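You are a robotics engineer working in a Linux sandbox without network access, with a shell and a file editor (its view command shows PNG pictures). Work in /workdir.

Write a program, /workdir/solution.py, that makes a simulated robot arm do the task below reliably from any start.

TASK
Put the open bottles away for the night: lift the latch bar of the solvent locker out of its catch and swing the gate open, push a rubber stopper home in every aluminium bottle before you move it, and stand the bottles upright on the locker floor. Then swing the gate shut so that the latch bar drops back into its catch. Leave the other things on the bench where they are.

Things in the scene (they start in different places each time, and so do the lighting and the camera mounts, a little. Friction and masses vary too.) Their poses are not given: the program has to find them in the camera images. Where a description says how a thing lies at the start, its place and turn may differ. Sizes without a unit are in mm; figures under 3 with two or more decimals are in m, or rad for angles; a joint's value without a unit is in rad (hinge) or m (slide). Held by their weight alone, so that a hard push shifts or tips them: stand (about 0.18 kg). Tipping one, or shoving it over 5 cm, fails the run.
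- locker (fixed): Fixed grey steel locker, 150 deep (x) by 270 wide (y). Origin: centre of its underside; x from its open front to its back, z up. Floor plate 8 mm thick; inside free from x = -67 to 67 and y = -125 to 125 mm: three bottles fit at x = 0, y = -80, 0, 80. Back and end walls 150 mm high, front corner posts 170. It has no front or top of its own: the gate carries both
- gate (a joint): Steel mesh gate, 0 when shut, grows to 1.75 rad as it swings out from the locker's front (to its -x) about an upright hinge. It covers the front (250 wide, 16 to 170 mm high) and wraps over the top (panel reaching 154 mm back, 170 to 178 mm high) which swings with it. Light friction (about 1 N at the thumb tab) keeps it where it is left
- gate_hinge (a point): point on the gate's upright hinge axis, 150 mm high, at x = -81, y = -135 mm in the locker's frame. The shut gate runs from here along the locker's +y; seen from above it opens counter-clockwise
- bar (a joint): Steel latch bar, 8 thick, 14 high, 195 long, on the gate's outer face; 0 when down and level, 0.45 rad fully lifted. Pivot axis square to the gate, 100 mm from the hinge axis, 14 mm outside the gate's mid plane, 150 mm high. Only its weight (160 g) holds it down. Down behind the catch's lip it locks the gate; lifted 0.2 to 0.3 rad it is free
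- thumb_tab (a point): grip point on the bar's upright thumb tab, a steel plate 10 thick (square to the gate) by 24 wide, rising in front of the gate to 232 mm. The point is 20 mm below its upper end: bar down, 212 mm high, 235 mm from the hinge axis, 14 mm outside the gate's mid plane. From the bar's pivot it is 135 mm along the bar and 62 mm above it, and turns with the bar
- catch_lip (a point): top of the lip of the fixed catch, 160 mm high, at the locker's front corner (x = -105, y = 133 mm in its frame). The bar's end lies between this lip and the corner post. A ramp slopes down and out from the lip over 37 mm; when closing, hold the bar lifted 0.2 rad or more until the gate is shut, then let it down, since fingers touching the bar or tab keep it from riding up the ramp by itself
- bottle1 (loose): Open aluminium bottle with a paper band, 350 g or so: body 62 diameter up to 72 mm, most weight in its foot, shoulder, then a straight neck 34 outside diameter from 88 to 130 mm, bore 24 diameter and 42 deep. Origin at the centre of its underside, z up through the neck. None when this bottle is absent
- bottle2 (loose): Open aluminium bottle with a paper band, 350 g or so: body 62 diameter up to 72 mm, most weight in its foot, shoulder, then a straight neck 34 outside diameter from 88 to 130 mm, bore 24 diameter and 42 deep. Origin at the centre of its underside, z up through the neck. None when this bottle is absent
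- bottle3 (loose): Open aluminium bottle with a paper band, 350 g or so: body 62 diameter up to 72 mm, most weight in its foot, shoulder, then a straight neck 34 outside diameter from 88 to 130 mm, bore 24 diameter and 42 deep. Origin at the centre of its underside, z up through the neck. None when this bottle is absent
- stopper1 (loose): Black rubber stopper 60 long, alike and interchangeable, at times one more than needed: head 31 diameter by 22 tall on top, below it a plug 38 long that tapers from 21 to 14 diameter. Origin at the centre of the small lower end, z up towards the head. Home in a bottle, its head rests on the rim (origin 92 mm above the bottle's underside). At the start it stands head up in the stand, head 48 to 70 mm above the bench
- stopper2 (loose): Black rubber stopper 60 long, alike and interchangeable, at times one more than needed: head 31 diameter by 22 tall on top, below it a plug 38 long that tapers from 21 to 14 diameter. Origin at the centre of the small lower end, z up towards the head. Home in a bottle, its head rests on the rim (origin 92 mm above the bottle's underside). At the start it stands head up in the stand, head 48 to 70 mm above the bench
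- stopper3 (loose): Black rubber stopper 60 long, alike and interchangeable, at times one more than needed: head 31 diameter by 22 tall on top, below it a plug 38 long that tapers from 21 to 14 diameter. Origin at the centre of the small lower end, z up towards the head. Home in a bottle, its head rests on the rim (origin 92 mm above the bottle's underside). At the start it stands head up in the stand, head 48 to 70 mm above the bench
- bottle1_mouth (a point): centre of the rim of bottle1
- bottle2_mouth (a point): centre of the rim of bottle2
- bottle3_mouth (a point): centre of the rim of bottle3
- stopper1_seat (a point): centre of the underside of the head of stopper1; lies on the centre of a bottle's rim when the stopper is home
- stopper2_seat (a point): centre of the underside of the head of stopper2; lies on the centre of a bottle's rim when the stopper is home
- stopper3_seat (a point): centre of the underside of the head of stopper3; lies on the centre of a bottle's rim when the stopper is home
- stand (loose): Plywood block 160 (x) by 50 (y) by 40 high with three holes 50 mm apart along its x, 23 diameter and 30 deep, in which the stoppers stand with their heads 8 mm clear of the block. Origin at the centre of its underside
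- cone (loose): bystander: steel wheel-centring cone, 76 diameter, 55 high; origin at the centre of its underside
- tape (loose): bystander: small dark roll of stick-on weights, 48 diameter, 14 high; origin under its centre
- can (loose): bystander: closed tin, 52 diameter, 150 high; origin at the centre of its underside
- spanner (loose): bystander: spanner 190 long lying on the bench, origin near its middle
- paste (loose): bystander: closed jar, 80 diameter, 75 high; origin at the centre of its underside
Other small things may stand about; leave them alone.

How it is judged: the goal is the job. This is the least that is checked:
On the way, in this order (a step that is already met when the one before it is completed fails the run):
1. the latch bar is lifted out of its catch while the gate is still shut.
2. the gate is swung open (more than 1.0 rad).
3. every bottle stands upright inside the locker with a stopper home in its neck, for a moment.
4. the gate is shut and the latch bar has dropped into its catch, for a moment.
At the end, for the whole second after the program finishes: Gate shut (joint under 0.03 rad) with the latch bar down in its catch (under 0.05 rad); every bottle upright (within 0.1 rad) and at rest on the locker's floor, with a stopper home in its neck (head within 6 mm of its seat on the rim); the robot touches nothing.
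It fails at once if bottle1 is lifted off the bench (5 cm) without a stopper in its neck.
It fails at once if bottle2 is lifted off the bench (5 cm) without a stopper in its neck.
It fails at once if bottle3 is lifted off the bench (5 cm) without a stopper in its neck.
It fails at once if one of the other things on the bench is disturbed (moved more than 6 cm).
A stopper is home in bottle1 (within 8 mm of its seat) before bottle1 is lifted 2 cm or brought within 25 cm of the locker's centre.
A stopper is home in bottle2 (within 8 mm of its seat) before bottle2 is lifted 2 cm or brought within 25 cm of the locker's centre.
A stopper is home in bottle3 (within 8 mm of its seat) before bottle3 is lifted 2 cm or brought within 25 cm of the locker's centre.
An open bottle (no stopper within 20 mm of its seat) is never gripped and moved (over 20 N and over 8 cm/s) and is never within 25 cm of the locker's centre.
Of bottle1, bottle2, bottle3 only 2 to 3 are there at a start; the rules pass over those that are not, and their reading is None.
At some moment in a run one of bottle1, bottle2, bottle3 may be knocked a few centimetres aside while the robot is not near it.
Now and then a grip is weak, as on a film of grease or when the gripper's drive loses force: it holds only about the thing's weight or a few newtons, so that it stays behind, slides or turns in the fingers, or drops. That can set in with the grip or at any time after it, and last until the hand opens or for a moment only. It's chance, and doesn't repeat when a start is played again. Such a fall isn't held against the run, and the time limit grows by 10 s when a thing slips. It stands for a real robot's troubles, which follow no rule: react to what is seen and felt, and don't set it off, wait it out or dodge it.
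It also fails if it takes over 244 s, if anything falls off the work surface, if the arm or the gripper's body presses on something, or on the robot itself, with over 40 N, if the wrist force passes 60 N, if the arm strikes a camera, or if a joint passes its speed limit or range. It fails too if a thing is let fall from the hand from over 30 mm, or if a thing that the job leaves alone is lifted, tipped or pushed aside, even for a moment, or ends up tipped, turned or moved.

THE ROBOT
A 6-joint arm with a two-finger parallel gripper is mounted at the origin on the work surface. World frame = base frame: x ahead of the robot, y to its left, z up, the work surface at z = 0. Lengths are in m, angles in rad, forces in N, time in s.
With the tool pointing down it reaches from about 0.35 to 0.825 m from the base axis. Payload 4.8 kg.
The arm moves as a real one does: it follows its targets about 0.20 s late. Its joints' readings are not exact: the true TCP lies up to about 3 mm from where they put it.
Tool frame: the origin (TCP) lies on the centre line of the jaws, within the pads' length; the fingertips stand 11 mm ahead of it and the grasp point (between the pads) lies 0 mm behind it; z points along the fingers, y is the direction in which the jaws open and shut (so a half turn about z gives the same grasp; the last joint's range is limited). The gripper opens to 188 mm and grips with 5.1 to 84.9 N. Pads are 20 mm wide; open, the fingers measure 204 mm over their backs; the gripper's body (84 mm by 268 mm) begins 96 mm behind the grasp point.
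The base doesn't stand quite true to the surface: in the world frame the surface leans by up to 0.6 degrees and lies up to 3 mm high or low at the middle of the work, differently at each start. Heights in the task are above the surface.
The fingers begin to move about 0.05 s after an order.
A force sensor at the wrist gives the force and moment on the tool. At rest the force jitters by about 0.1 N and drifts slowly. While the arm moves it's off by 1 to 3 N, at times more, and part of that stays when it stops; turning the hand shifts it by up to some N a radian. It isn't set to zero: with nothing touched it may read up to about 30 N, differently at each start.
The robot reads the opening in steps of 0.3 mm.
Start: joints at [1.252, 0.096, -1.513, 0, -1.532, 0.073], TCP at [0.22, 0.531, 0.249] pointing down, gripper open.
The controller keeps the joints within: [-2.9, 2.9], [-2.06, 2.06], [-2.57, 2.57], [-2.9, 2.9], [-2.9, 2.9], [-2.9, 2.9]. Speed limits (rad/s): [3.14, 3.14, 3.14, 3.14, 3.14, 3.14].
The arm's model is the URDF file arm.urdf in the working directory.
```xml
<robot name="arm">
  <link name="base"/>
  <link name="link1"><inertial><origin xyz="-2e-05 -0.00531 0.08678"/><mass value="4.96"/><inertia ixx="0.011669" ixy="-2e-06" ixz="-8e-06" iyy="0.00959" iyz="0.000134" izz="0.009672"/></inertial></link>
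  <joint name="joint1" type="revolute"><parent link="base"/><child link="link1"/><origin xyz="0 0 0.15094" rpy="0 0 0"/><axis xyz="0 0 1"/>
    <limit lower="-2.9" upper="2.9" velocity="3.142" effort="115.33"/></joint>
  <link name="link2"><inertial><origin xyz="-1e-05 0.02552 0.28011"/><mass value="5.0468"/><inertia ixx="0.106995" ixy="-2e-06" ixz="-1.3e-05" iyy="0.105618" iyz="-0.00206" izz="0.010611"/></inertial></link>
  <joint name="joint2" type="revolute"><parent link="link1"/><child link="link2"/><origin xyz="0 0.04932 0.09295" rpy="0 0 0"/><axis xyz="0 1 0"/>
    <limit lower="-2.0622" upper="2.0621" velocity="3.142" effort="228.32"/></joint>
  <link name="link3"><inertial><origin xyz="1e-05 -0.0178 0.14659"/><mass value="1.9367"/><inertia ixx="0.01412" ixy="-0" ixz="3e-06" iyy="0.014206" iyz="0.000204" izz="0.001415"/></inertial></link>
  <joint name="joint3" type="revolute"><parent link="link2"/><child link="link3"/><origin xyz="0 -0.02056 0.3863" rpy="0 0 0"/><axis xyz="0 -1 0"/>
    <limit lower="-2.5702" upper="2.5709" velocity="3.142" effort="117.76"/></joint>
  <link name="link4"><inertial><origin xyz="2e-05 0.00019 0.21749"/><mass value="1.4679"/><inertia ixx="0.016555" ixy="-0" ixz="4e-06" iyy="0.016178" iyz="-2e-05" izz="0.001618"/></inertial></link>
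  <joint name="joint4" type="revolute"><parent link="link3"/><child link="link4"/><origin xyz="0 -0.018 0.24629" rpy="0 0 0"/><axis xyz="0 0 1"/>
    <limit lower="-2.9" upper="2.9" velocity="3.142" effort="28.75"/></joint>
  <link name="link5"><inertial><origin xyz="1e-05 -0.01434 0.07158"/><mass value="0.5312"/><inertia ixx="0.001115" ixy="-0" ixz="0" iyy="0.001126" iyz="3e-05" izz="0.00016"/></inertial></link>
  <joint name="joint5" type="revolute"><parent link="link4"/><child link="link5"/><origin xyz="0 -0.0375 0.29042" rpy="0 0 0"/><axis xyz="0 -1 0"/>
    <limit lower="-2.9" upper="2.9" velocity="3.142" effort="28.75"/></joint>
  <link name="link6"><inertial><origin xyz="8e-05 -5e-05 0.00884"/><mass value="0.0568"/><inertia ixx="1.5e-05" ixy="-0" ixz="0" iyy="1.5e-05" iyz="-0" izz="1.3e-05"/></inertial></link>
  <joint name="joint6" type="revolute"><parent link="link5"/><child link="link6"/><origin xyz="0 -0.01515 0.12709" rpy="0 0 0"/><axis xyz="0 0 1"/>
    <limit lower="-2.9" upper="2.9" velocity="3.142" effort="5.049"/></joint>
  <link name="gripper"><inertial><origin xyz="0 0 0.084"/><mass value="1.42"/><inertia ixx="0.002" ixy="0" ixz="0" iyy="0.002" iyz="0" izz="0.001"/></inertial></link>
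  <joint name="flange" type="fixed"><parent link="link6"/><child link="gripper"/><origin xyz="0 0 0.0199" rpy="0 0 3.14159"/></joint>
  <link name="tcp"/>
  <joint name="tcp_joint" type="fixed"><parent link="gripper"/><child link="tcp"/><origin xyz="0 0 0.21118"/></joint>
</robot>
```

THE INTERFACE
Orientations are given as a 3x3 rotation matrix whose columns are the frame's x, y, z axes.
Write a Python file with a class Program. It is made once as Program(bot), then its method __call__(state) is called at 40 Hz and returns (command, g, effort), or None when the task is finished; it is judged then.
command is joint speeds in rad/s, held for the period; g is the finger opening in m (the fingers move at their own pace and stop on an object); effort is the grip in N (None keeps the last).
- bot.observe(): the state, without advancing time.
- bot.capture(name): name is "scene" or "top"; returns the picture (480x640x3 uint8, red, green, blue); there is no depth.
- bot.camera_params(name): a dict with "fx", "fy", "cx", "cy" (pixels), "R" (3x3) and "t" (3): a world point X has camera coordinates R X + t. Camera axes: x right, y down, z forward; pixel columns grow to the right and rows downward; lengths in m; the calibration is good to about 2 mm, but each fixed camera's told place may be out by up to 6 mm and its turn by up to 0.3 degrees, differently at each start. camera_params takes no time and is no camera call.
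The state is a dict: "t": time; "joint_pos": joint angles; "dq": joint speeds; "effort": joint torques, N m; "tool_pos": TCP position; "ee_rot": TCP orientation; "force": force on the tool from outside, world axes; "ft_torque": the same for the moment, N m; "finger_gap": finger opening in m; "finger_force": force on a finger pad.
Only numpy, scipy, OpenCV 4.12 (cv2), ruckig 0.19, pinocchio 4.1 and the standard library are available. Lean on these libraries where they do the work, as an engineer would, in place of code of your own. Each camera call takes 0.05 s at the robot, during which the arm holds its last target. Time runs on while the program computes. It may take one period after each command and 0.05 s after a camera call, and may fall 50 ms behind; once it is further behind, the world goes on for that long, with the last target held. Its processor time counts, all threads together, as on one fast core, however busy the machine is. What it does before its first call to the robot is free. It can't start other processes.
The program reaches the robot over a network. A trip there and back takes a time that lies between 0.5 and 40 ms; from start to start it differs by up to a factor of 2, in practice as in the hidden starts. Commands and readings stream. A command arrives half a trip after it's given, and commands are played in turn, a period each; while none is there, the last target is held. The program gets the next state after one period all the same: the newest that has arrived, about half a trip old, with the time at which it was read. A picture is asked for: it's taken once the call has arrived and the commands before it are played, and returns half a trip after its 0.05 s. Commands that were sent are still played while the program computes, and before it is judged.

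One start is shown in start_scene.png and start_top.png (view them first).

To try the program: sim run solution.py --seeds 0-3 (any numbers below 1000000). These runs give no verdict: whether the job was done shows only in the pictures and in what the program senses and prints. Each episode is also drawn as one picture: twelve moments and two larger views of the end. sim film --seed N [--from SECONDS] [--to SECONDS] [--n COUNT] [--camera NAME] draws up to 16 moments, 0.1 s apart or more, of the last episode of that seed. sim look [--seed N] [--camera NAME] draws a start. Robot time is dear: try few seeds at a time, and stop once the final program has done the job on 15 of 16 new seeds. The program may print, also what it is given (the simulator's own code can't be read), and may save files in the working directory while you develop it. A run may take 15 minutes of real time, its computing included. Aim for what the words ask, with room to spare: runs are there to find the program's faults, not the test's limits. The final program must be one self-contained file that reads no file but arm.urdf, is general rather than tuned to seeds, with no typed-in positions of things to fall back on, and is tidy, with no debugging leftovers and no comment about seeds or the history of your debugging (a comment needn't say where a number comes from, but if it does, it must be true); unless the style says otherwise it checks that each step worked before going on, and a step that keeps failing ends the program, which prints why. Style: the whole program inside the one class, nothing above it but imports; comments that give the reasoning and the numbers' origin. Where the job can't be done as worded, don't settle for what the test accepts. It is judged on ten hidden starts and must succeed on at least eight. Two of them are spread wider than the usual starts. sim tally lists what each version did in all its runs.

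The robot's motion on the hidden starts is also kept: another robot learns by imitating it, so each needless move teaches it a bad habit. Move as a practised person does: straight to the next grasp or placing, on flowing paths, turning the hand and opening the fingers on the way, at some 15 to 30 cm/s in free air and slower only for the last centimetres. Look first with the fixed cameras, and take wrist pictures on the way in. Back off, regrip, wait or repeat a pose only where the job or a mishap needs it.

View /workdir/start_scene.png

View /workdir/start_top.png

```bash
cd /workdir; ls -la; sim --help; cat arm.urdf | head -50; nproc; python3 --version; python3 -c "import matplotlib; print('mpl')"
```

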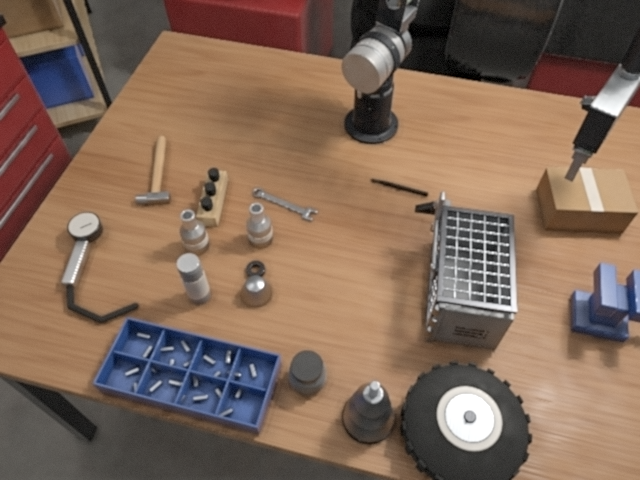

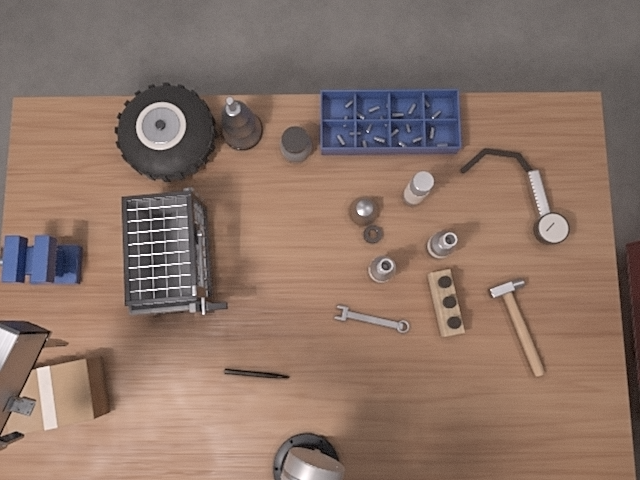

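```text
total 856
drwxr-xr-x  3 agent agent   4096 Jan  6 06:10 .
drwxr-xr-x 23 root  root    4096 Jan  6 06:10 ..
-rw-r--r--  1 agent agent   3037 Jan  1  1970 arm.urdf
drwxr-xr-x  2 agent agent   4096 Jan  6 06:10 pics
-rw-r--r--  1 agent agent 423724 Jan  1  1970 start_scene.png
-rw-r--r--  1 agent agent 430890 Jan  1  1970 start_top.png
usage: sim [-h] {run,look,film,tally} ...

positional arguments:
  {run,look,film,tally}

options:
  -h, --help            show this help message and exit
<robot name="arm">
  <link name="base"/>
  <link name="link1"><inertial><origin xyz="-2e-05 -0.00531 0.08678"/><mass value="4.96"/><inertia ixx="0.011669" ixy="-2e-06" ixz="-8e-06" iyy="0.00959" iyz="0.000134" izz="0.009672"/></inertial></link>
  <joint name="joint1" type="revolute"><parent link="base"/><child link="link1"/><origin xyz="0 0 0.15094" rpy="0 0 0"/><axis xyz="0 0 1"/>
    <limit lower="-2.9" upper="2.9" velocity="3.142" effort="115.33"/></joint>
  <link name="link2"><inertial><origin xyz="-1e-05 0.02552 0.28011"/><mass value="5.0468"/><inertia ixx="0.106995" ixy="-2e-06" ixz="-1.3e-05" iyy="0.105618" iyz="-0.00206" izz="0.010611"/></inertial></link>
  <joint name="joint2" type="revolute"><parent link="link1"/><child link="link2"/><origin xyz="0 0.04932 0.09295" rpy="0 0 0"/><axis xyz="0 1 0"/>
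    <limit lower="-2.0622" upper="2.0621" velocity="3.142" effort="228.32"/></joint>
  <link name="link3"><inertial><origin xyz="1e-05 -0.0178 0.14659"/><mass value="1.9367"/><inertia ixx="0.01412" ixy="-0" ixz="3e-06" iyy="0.014206" iyz="0.000204" izz="0.001415"/></inertial></link>
  <joint name="joint3" type="revolute"><parent link="link2"/><child link="link3"/><origin xyz="0 -0.02056 0.3863" rpy="0 0 0"/><axis xyz="0 -1 0"/>
    <limit lower="-2.5702" upper="2.5709" velocity="3.142" effort="117.76"/></joint>
  <link name="link4"><inertial><origin xyz="2e-05 0.00019 0.21749"/><mass value="1.4679"/><inertia ixx="0.016555" ixy="-0" ixz="4e-06" iyy="0.016178" iyz="-2e-05" izz="0.001618"/></inertial></link>
  <joint name="joint4" type="revolute"><parent link="link3"/><child link="link4"/><origin xyz="0 -0.018 0.24629" rpy="0 0 0"/><axis xyz="0 0 1"/>
    <limit lower="-2.9" upper="2.9" velocity="3.142" effort="28.75"/></joint>
  <link name="link5"><inertial><origin xyz="1e-05 -0.01434 0.07158"/><mass value="0.5312"/><inertia ixx="0.001115" ixy="-0" ixz="0" iyy="0.001126" iyz="3e-05" izz="0.00016"/></inertial></link>
  <joint name="joint5" type="revolute"><parent link="link4"/><child link="link5"/><origin xyz="0 -0.0375 0.29042" rpy="0 0 0"/><axis xyz="0 -1 0"/>
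    <limit lower="-2.9" upper="2.9" velocity="3.142" effort="28.75"/></joint>
  <link name="link6"><inertial><origin xyz="8e-05 -5e-05 0.00884"/><mass value="0.0568"/><inertia ixx="1.5e-05" ixy="-0" ixz="0" iyy="1.5e-05" iyz="-0" izz="1.3e-05"/></inertial></link>
  <joint name="joint6" type="revolute"><parent link="link5"/><child link="link6"/><origin xyz="0 -0.01515 0.12709" rpy="0 0 0"/><axis xyz="0 0 1"/>
    <limit lower="-2.9" upper="2.9" velocity="3.142" effort="5.049"/></joint>
  <link name="gripper"><inertial><origin xyz="0 0 0.084"/><mass value="1.42"/><inertia ixx="0.002" ixy="0" ixz="0" iyy="0.002" iyz="0" izz="0.001"/></inertial></link>
  <joint name="flange" type="fixed"><parent link="link6"/><child link="gripper"/><origin xyz="0 0 0.0199" rpy="0 0 3.14159"/></joint>
  <link name="tcp"/>
  <joint name="tcp_joint" type="fixed"><parent link="gripper"/><child link="tcp"/><origin xyz="0 0 0.21118"/></joint>
</robot>4
Python 3.13.15
Traceback (most recent call last):
  File "<string>", line 1, in <module>
    import matplotlib; print('mpl')
    ^^^^^^^^^^^^^^^^^
ModuleNotFoundError: No module named 'matplotlib'
```

```bash
cd /workdir; for c in run look film tally; do sim $c --help; done; ls pics; sim tally; pip list 2>/dev/null
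```

```text
usage: sim run [-h] [--seeds SEEDS] [--film] program

positional arguments:
  program

options:
  -h, --help     show this help message and exit
  --seeds SEEDS
  --film
usage: sim look [-h] [--seed SEED] [--camera CAMERA]

options:
  -h, --help       show this help message and exit
  --seed SEED
  --camera CAMERA
usage: sim film [-h] [--seed SEED] [--from START] [--to STOP] [--n N]
                [--camera CAMERA]

options:
  -h, --help       show this help message and exit
  --seed SEED
  --from START
  --to STOP
  --n N
  --camera CAMERA
usage: sim tally [-h] [program]

positional arguments:
  program

options:
  -h, --help  show this help message and exit
no runs yet
```

```bash
cd /workdir; for s in 0 1 2 3; do sim look --seed $s; done; ls pics
```

```text
picture: /workdir/pics/look_1.png
picture: /workdir/pics/look_2.png
picture: /workdir/pics/look_3.png
picture: /workdir/pics/look_4.png
look_1.png
look_2.png
look_3.png
look_4.png
```

View /workdir/pics/look_1.png

View /workdir/pics/look_2.png

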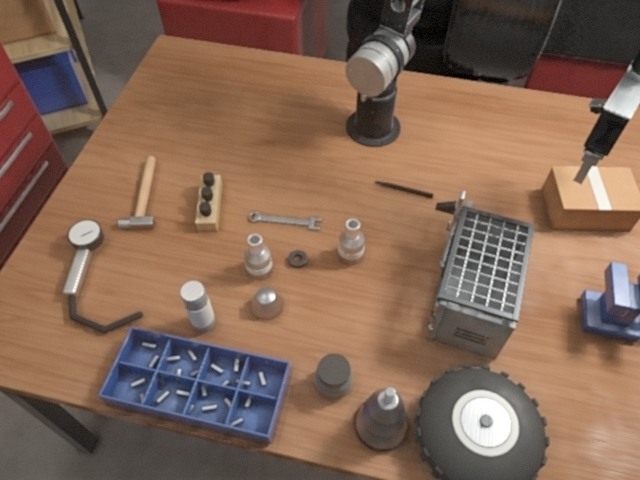

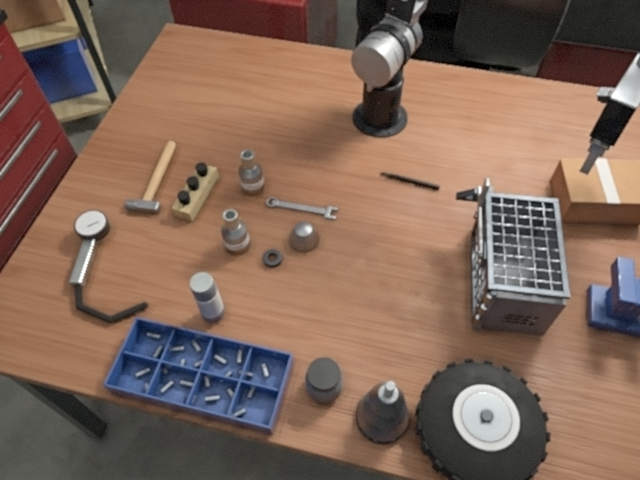

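```bash
cd /workdir; mkdir -p data dev; cat > dev/cap.py <<'E'
import numpy as np, cv2, pickle, time, os
class Program:
    def __init__(s, bot):
        s.bot=bot
    def __call__(s, st):
        b=s.bot
        d={'state':st}
        for c in ('scene','top'):
            d[c]=[b.capture(c) for _ in range(3)]
            d[c+'_p']=b.camera_params(c)
        n=len([f for f in os.listdir('/workdir/data') if f.startswith('s')])
        fn='/workdir/data/s_%d.pkl'%(time.time()*1000)
        pickle.dump(d,open(fn,'wb'))
        print(fn, st, d['scene_p'], d['top_p'], b.observe()['t'])
        return None
E
time sim run dev/cap.py --seeds 0-1; ls data pics
```

```text
seed 0: ran (1.84 s)
  peaks (forces smoothed over 0.04 s; joint_speed as a share of its limit): {'wrist_N': 0.06, 'joint_speed': 0.0}
  printed:
    /workdir/data/s_1799215904805.pkl {'t': 0.0, 'joint_pos': array([ 1.25169119,  0.10126659, -1.51324968,  0.00463013, -1.52861182,
            0.07328048]), 'dq': array([ 1.12226100e-03, -5.75043472e-04, -1.17507895e-03, -5.00177237e-04,
           -9.29221387e-04, -1.89201676e-05]), 'effort': array([-1.97387798e-02, -2.26315847e+01,  2.57564330e+01, -1.23647204e+00,
           -2.55965732e-01,  7.13808003e-03]), 'tool_pos': array([0.21849122, 0.53305523, 0.24634421]), 'ee_rot': array([[ 3.82572949e-01,  9.23912432e-01, -4.87400602e-03],
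           [ 9.23923395e-01, -3.82577522e-01, -6.22863479e-06],
           [-1.87043986e-03, -4.50082528e-03, -9.99988122e-01]]), 'force': array([  7.71669711,  15.12502467, -25.35314017]), 'ft_torque': array([ 0.36312967, -0.46076898, -0.16357715]), 'finger_force': 0.0, 'finger_gap': 0.188168} {'fx': 556.9247632106564, 'fy': 556.9247632106564, 'cx': 322.86250409427095, 'cy': 238.86001963279904, 'R': array([[-0.2253664 ,  0.97419823,  0.01215728],
           [ 0.79217738,  0.19049403, -0.57979913],
           [-0.56715517, -0.12103652, -0.81466875]]), 't': array([ 0.14641479, -0.32684   ,  1.66211133])} {'fx': 504.5451583774286, 'fy': 504.5451583774286, 'cx': 318.0173376951815, 'cy': 248.93169953278465, 'R': array([[ 0.01091166, -0.99992842, -0.00490822],
           [-0.98438965, -0.00987954, -0.1757254 ],
           [ 0.17566433,  0.00674906, -0.98442699]]), 't': array([-0.03395963,  0.54598542,  1.20510059])} 0.525
seed 1: ran (1.84 s)
  peaks (forces smoothed over 0.04 s; joint_speed as a share of its limit): {'wrist_N': 0.03, 'joint_speed': 0.0}
  printed:
    /workdir/data/s_1799215904845.pkl {'t': 0.0, 'joint_pos': array([ 1.25395869,  0.09648766, -1.51983922,  0.00454235, -1.52981975,
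            0.07342273]), 'dq': array([-0.00070661, -0.0002838 , -0.00176939, -0.00052881,  0.00225338,
            0.00185548]), 'effort': array([-1.74461094e-01, -3.44663154e+01,  1.95373197e+01, -1.21814647e+00,
           -3.74348899e-03,  1.64392031e-02]), 'tool_pos': array([0.21638896, 0.53072513, 0.24556343]), 'ee_rot': array([[ 0.38059688,  0.92472329, -0.00573131],
           [ 0.9247282 , -0.38061696, -0.0029128 ],
           [-0.00487497, -0.0041913 , -0.99997933]]), 'force': array([  2.33346239, -14.20984249,  -6.53200334]), 'ft_torque': array([-0.1515426 ,  0.06099553, -0.17595755]), 'finger_force': 0.0, 'finger_gap': 0.188168} {'fx': 556.9247632106564, 'fy': 556.9247632106564, 'cx': 322.86250409427095, 'cy': 238.86001963279904, 'R': array([[-0.24525551,  0.9694117 , -0.00952332],
           [ 0.80154368,  0.19724066, -0.56446776],
           [-0.54532326, -0.14607218, -0.82540018]]), 't': array([ 0.16808576, -0.36237354,  1.64385854])} {'fx': 504.5451583774286, 'fy': 504.5451583774286, 'cx': 318.0173376951815, 'cy': 248.93169953278465, 'R': array([[ 0.01435523, -0.9995236 ,  0.02732218],
           [-0.98480916, -0.0188623 , -0.17261266],
           [ 0.17304579, -0.02442924, -0.98461077]]), 't': array([-0.04751303,  0.54845569,  1.18512908])} 0.525
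2 run
data:
s_1799215904805.pkl
s_1799215904845.pkl

pics:
look_1.png
look_2.png
look_3.png
look_4.png

real	0m6.751s
user	0m0.050s
sys	0m0.017s
```

```bash
cd /workdir; rm data/*; sed -i "s/print(fn.*/print(fn)/" dev/cap.py; sim run dev/cap.py --seeds 0-15 > /tmp/o.txt; python3 - <<'E'
import re,os
t=open('/tmp/o.txt').read()
for m in re.finditer(r'seed (\d+):.*?(/workdir/data/s_\d+.pkl)',t,re.S):
    os.rename(m[2],'/workdir/data/start%s.pkl'%m[1])
E
ls data; python3 - <<'E'
import pickle,cv2,numpy as np
for c in ('top','scene'):
  for k in range(2):
    ims=[]
    for i in range(8*k,8*k+8):
        d=pickle.load(open(f'/workdir/data/start{i}.pkl','rb'))
        im=d[c][0][:,:,::-1].copy()
        cv2.putText(im,str(i),(5,25),0,1,(0,255,0),2)
        ims.append(im)
    ims.append(ims[0]*0)
    cv2.imwrite(f'/tmp/{c}{k}.png',np.vstack([np.hstack(ims[j*3:j*3+3]) for j in range(3)]))
E
```

View /tmp/top0.png

View /tmp/top1.png

View /tmp/scene0.png

```text
start0.pkl
start1.pkl
start10.pkl
start11.pkl
start12.pkl
start13.pkl
start14.pkl
start15.pkl
start2.pkl
start3.pkl
start4.pkl
start5.pkl
start6.pkl
start7.pkl
start8.pkl
start9.pkl
```

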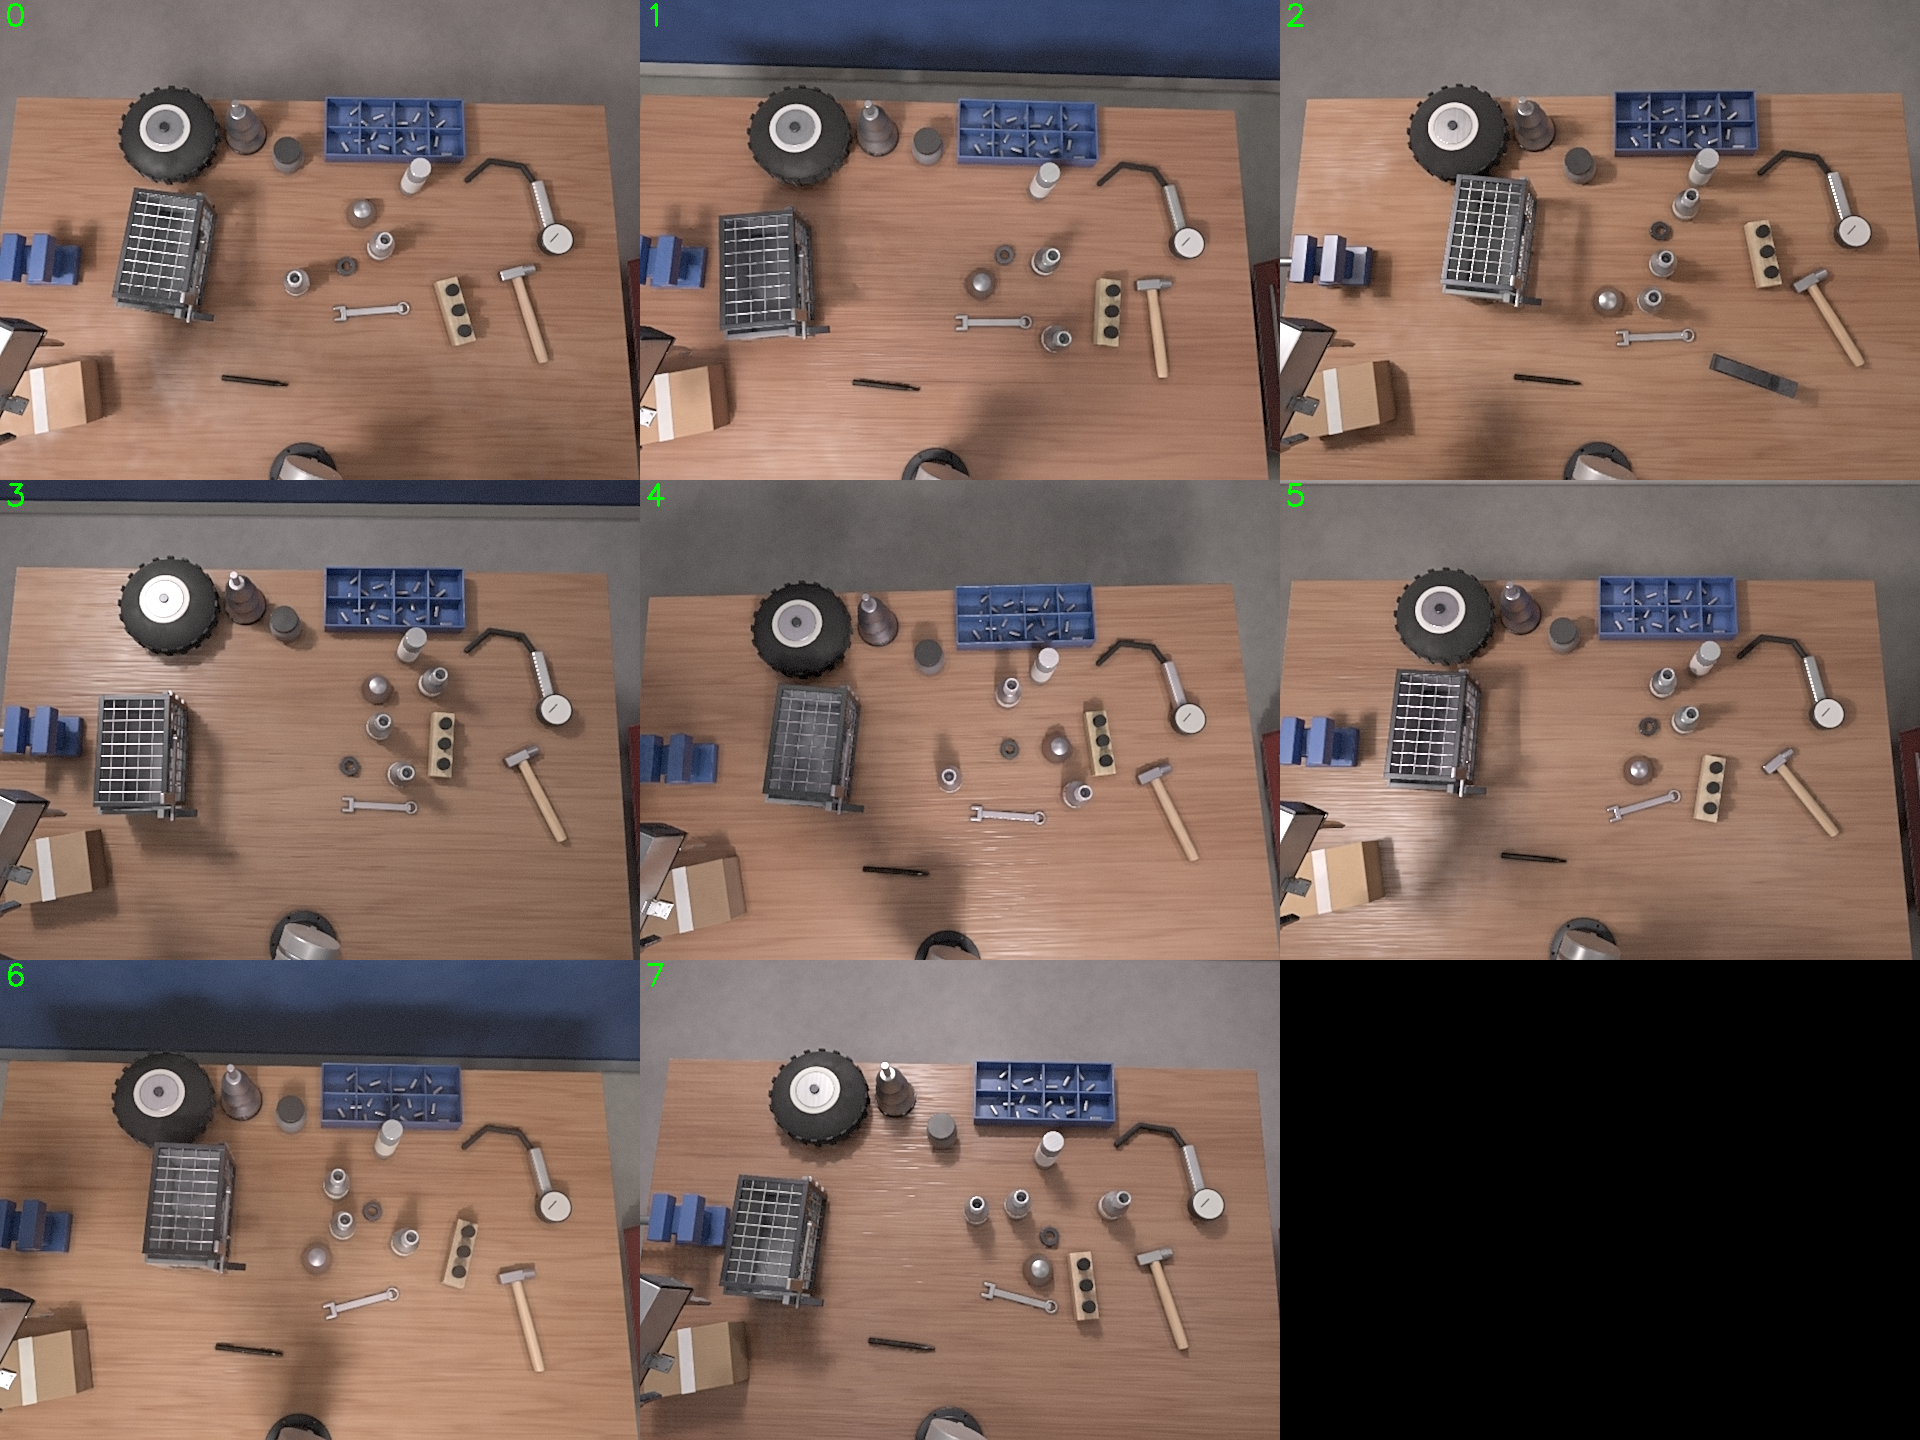

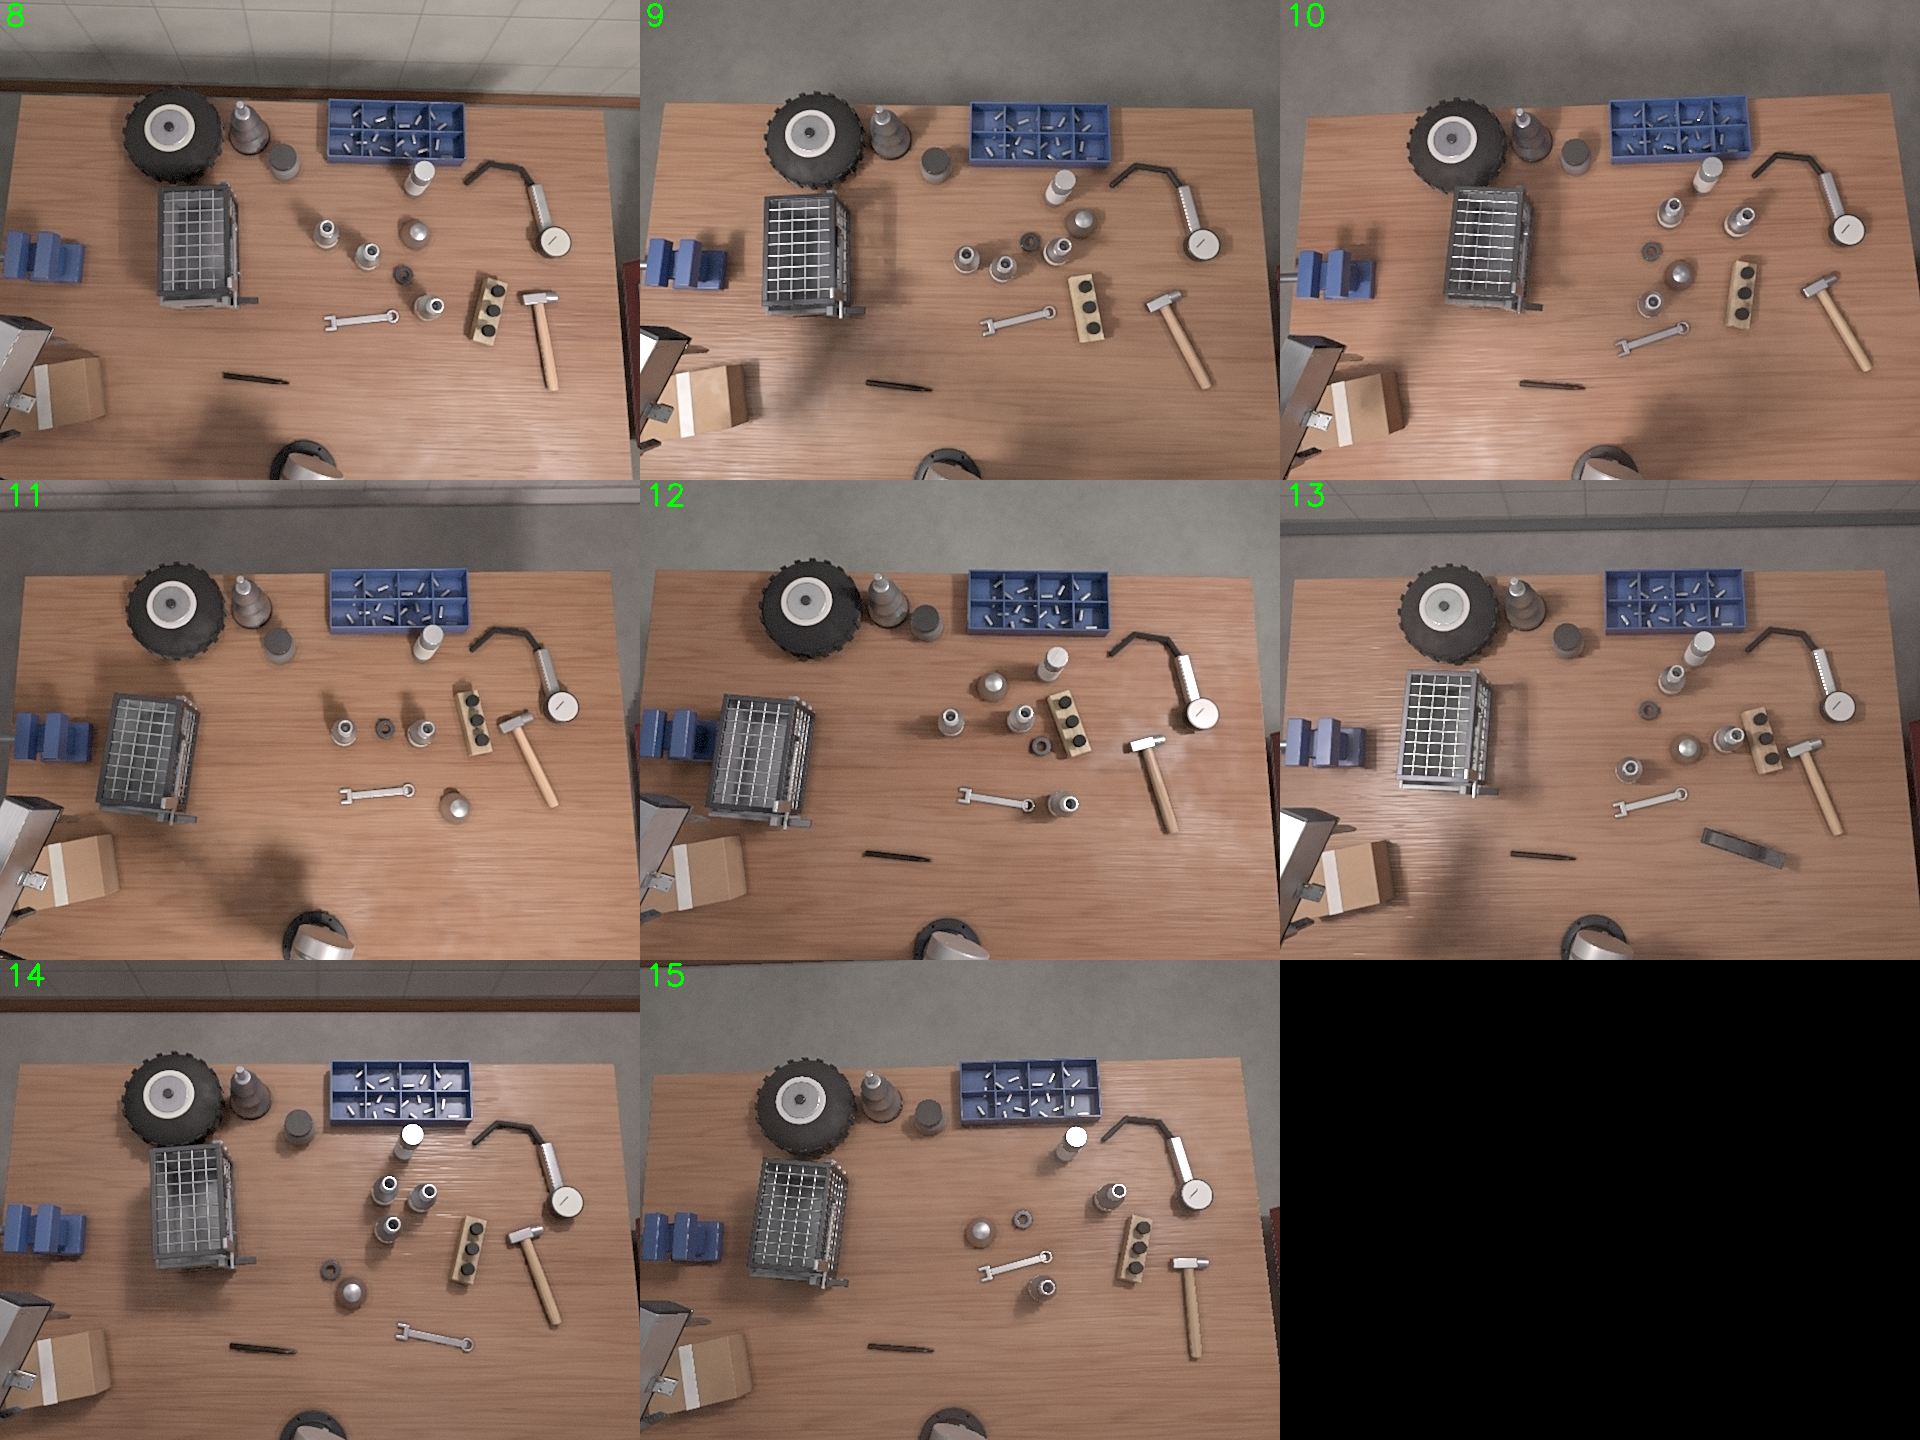

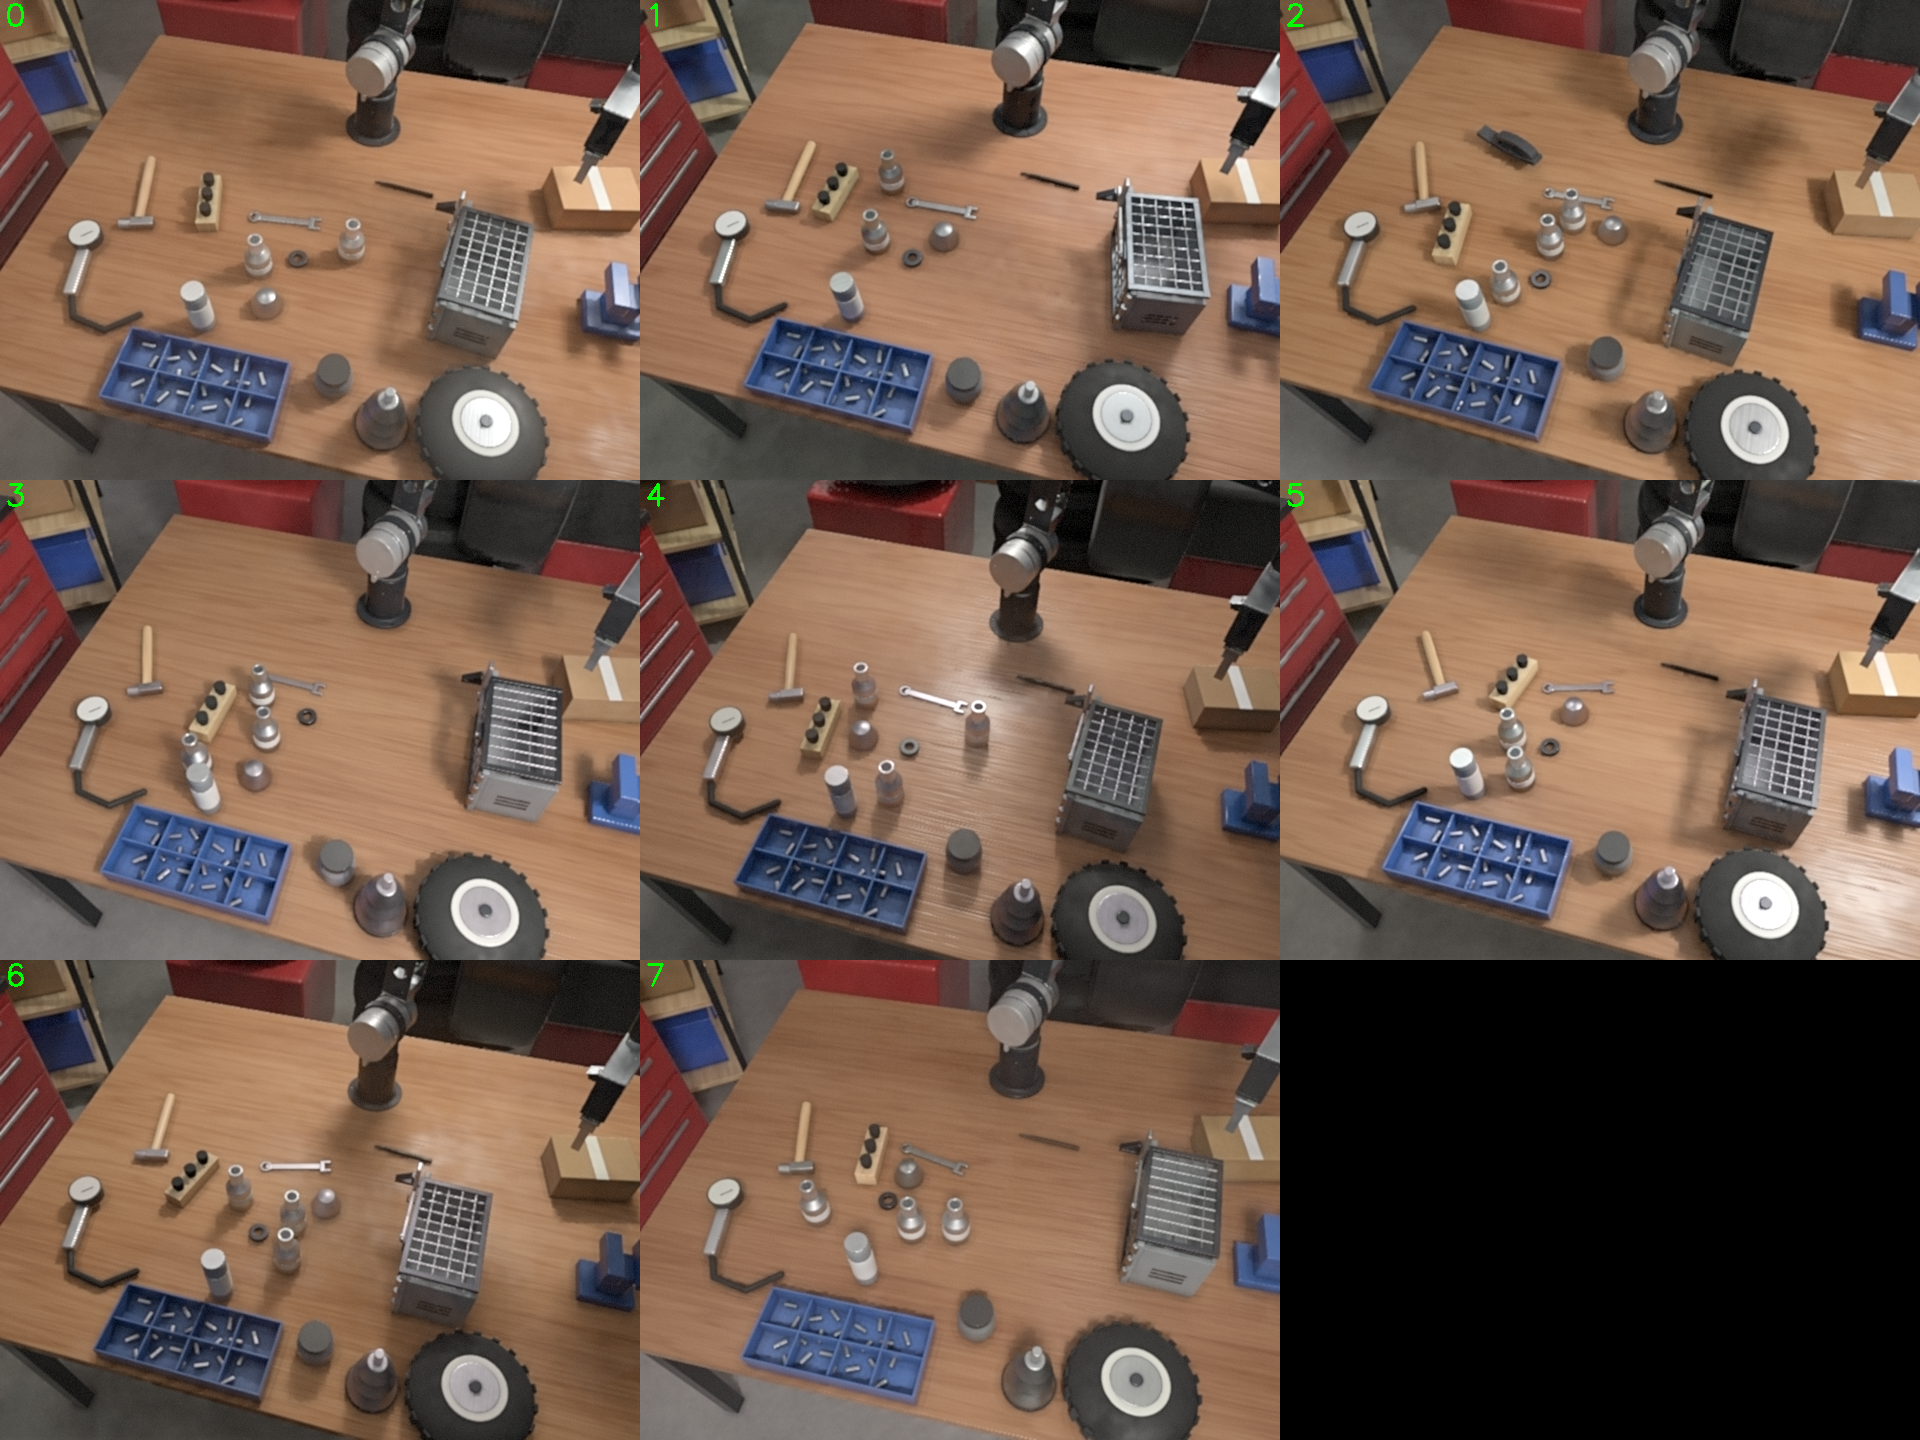

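```bash
cd /workdir; cat > dev/util.py <<'E'
import pickle,cv2,numpy as np
def load(i): return pickle.load(open(f'/workdir/data/start{i}.pkl','rb'))
def avg(d,c): return np.mean(d[c],0).astype(np.float32)
def proj(p,X):
    Y=np.asarray(X,float)@p['R'].T+p['t']
    return np.stack([p['fx']*Y[...,0]/Y[...,2]+p['cx'],p['fy']*Y[...,1]/Y[...,2]+p['cy']],-1)
def back(p,uv,z):
    C=-p['R'].T@p['t']; r=p['R'].T@np.array([(uv[0]-p['cx'])/p['fx'],(uv[1]-p['cy'])/p['fy'],1])
    return C+r*(z-C[2])/r[2]
def crop(im,x0,y0,w,h,s):
    return cv2.resize(np.clip(im[y0:y0+h,x0:x0+w,::-1],0,255).astype(np.uint8),None,fx=s,fy=s,interpolation=cv2.INTER_CUBIC)
E
cd dev; python3 - <<'E'
from util import *
d=load(0)
for c in('top','scene'):
    p=d[c+'_p'];print(-p['R'].T@p['t']); print(np.std(np.array(d[c],float),0).mean())
a=crop(avg(d,'top'),90,170,150,170,6); b=crop(avg(d,'scene'),400,185,150,170,6)
cv2.imwrite('/tmp/a.png',np.hstack([a,b]))
a=crop(avg(d,'top'),270,150,220,210,4); b=crop(avg(d,'scene'),170,150,220,210,4)
cv2.imwrite('/tmp/b.png',np.hstack([a,b]))
E
```

View /tmp/a.png

View /tmp/b.png

```text
[ 0.32613976 -0.03669641  1.28211037]
1.7407070709142503
[1.23458726 0.12080021 1.1627886 ]
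1.173969565572686
```

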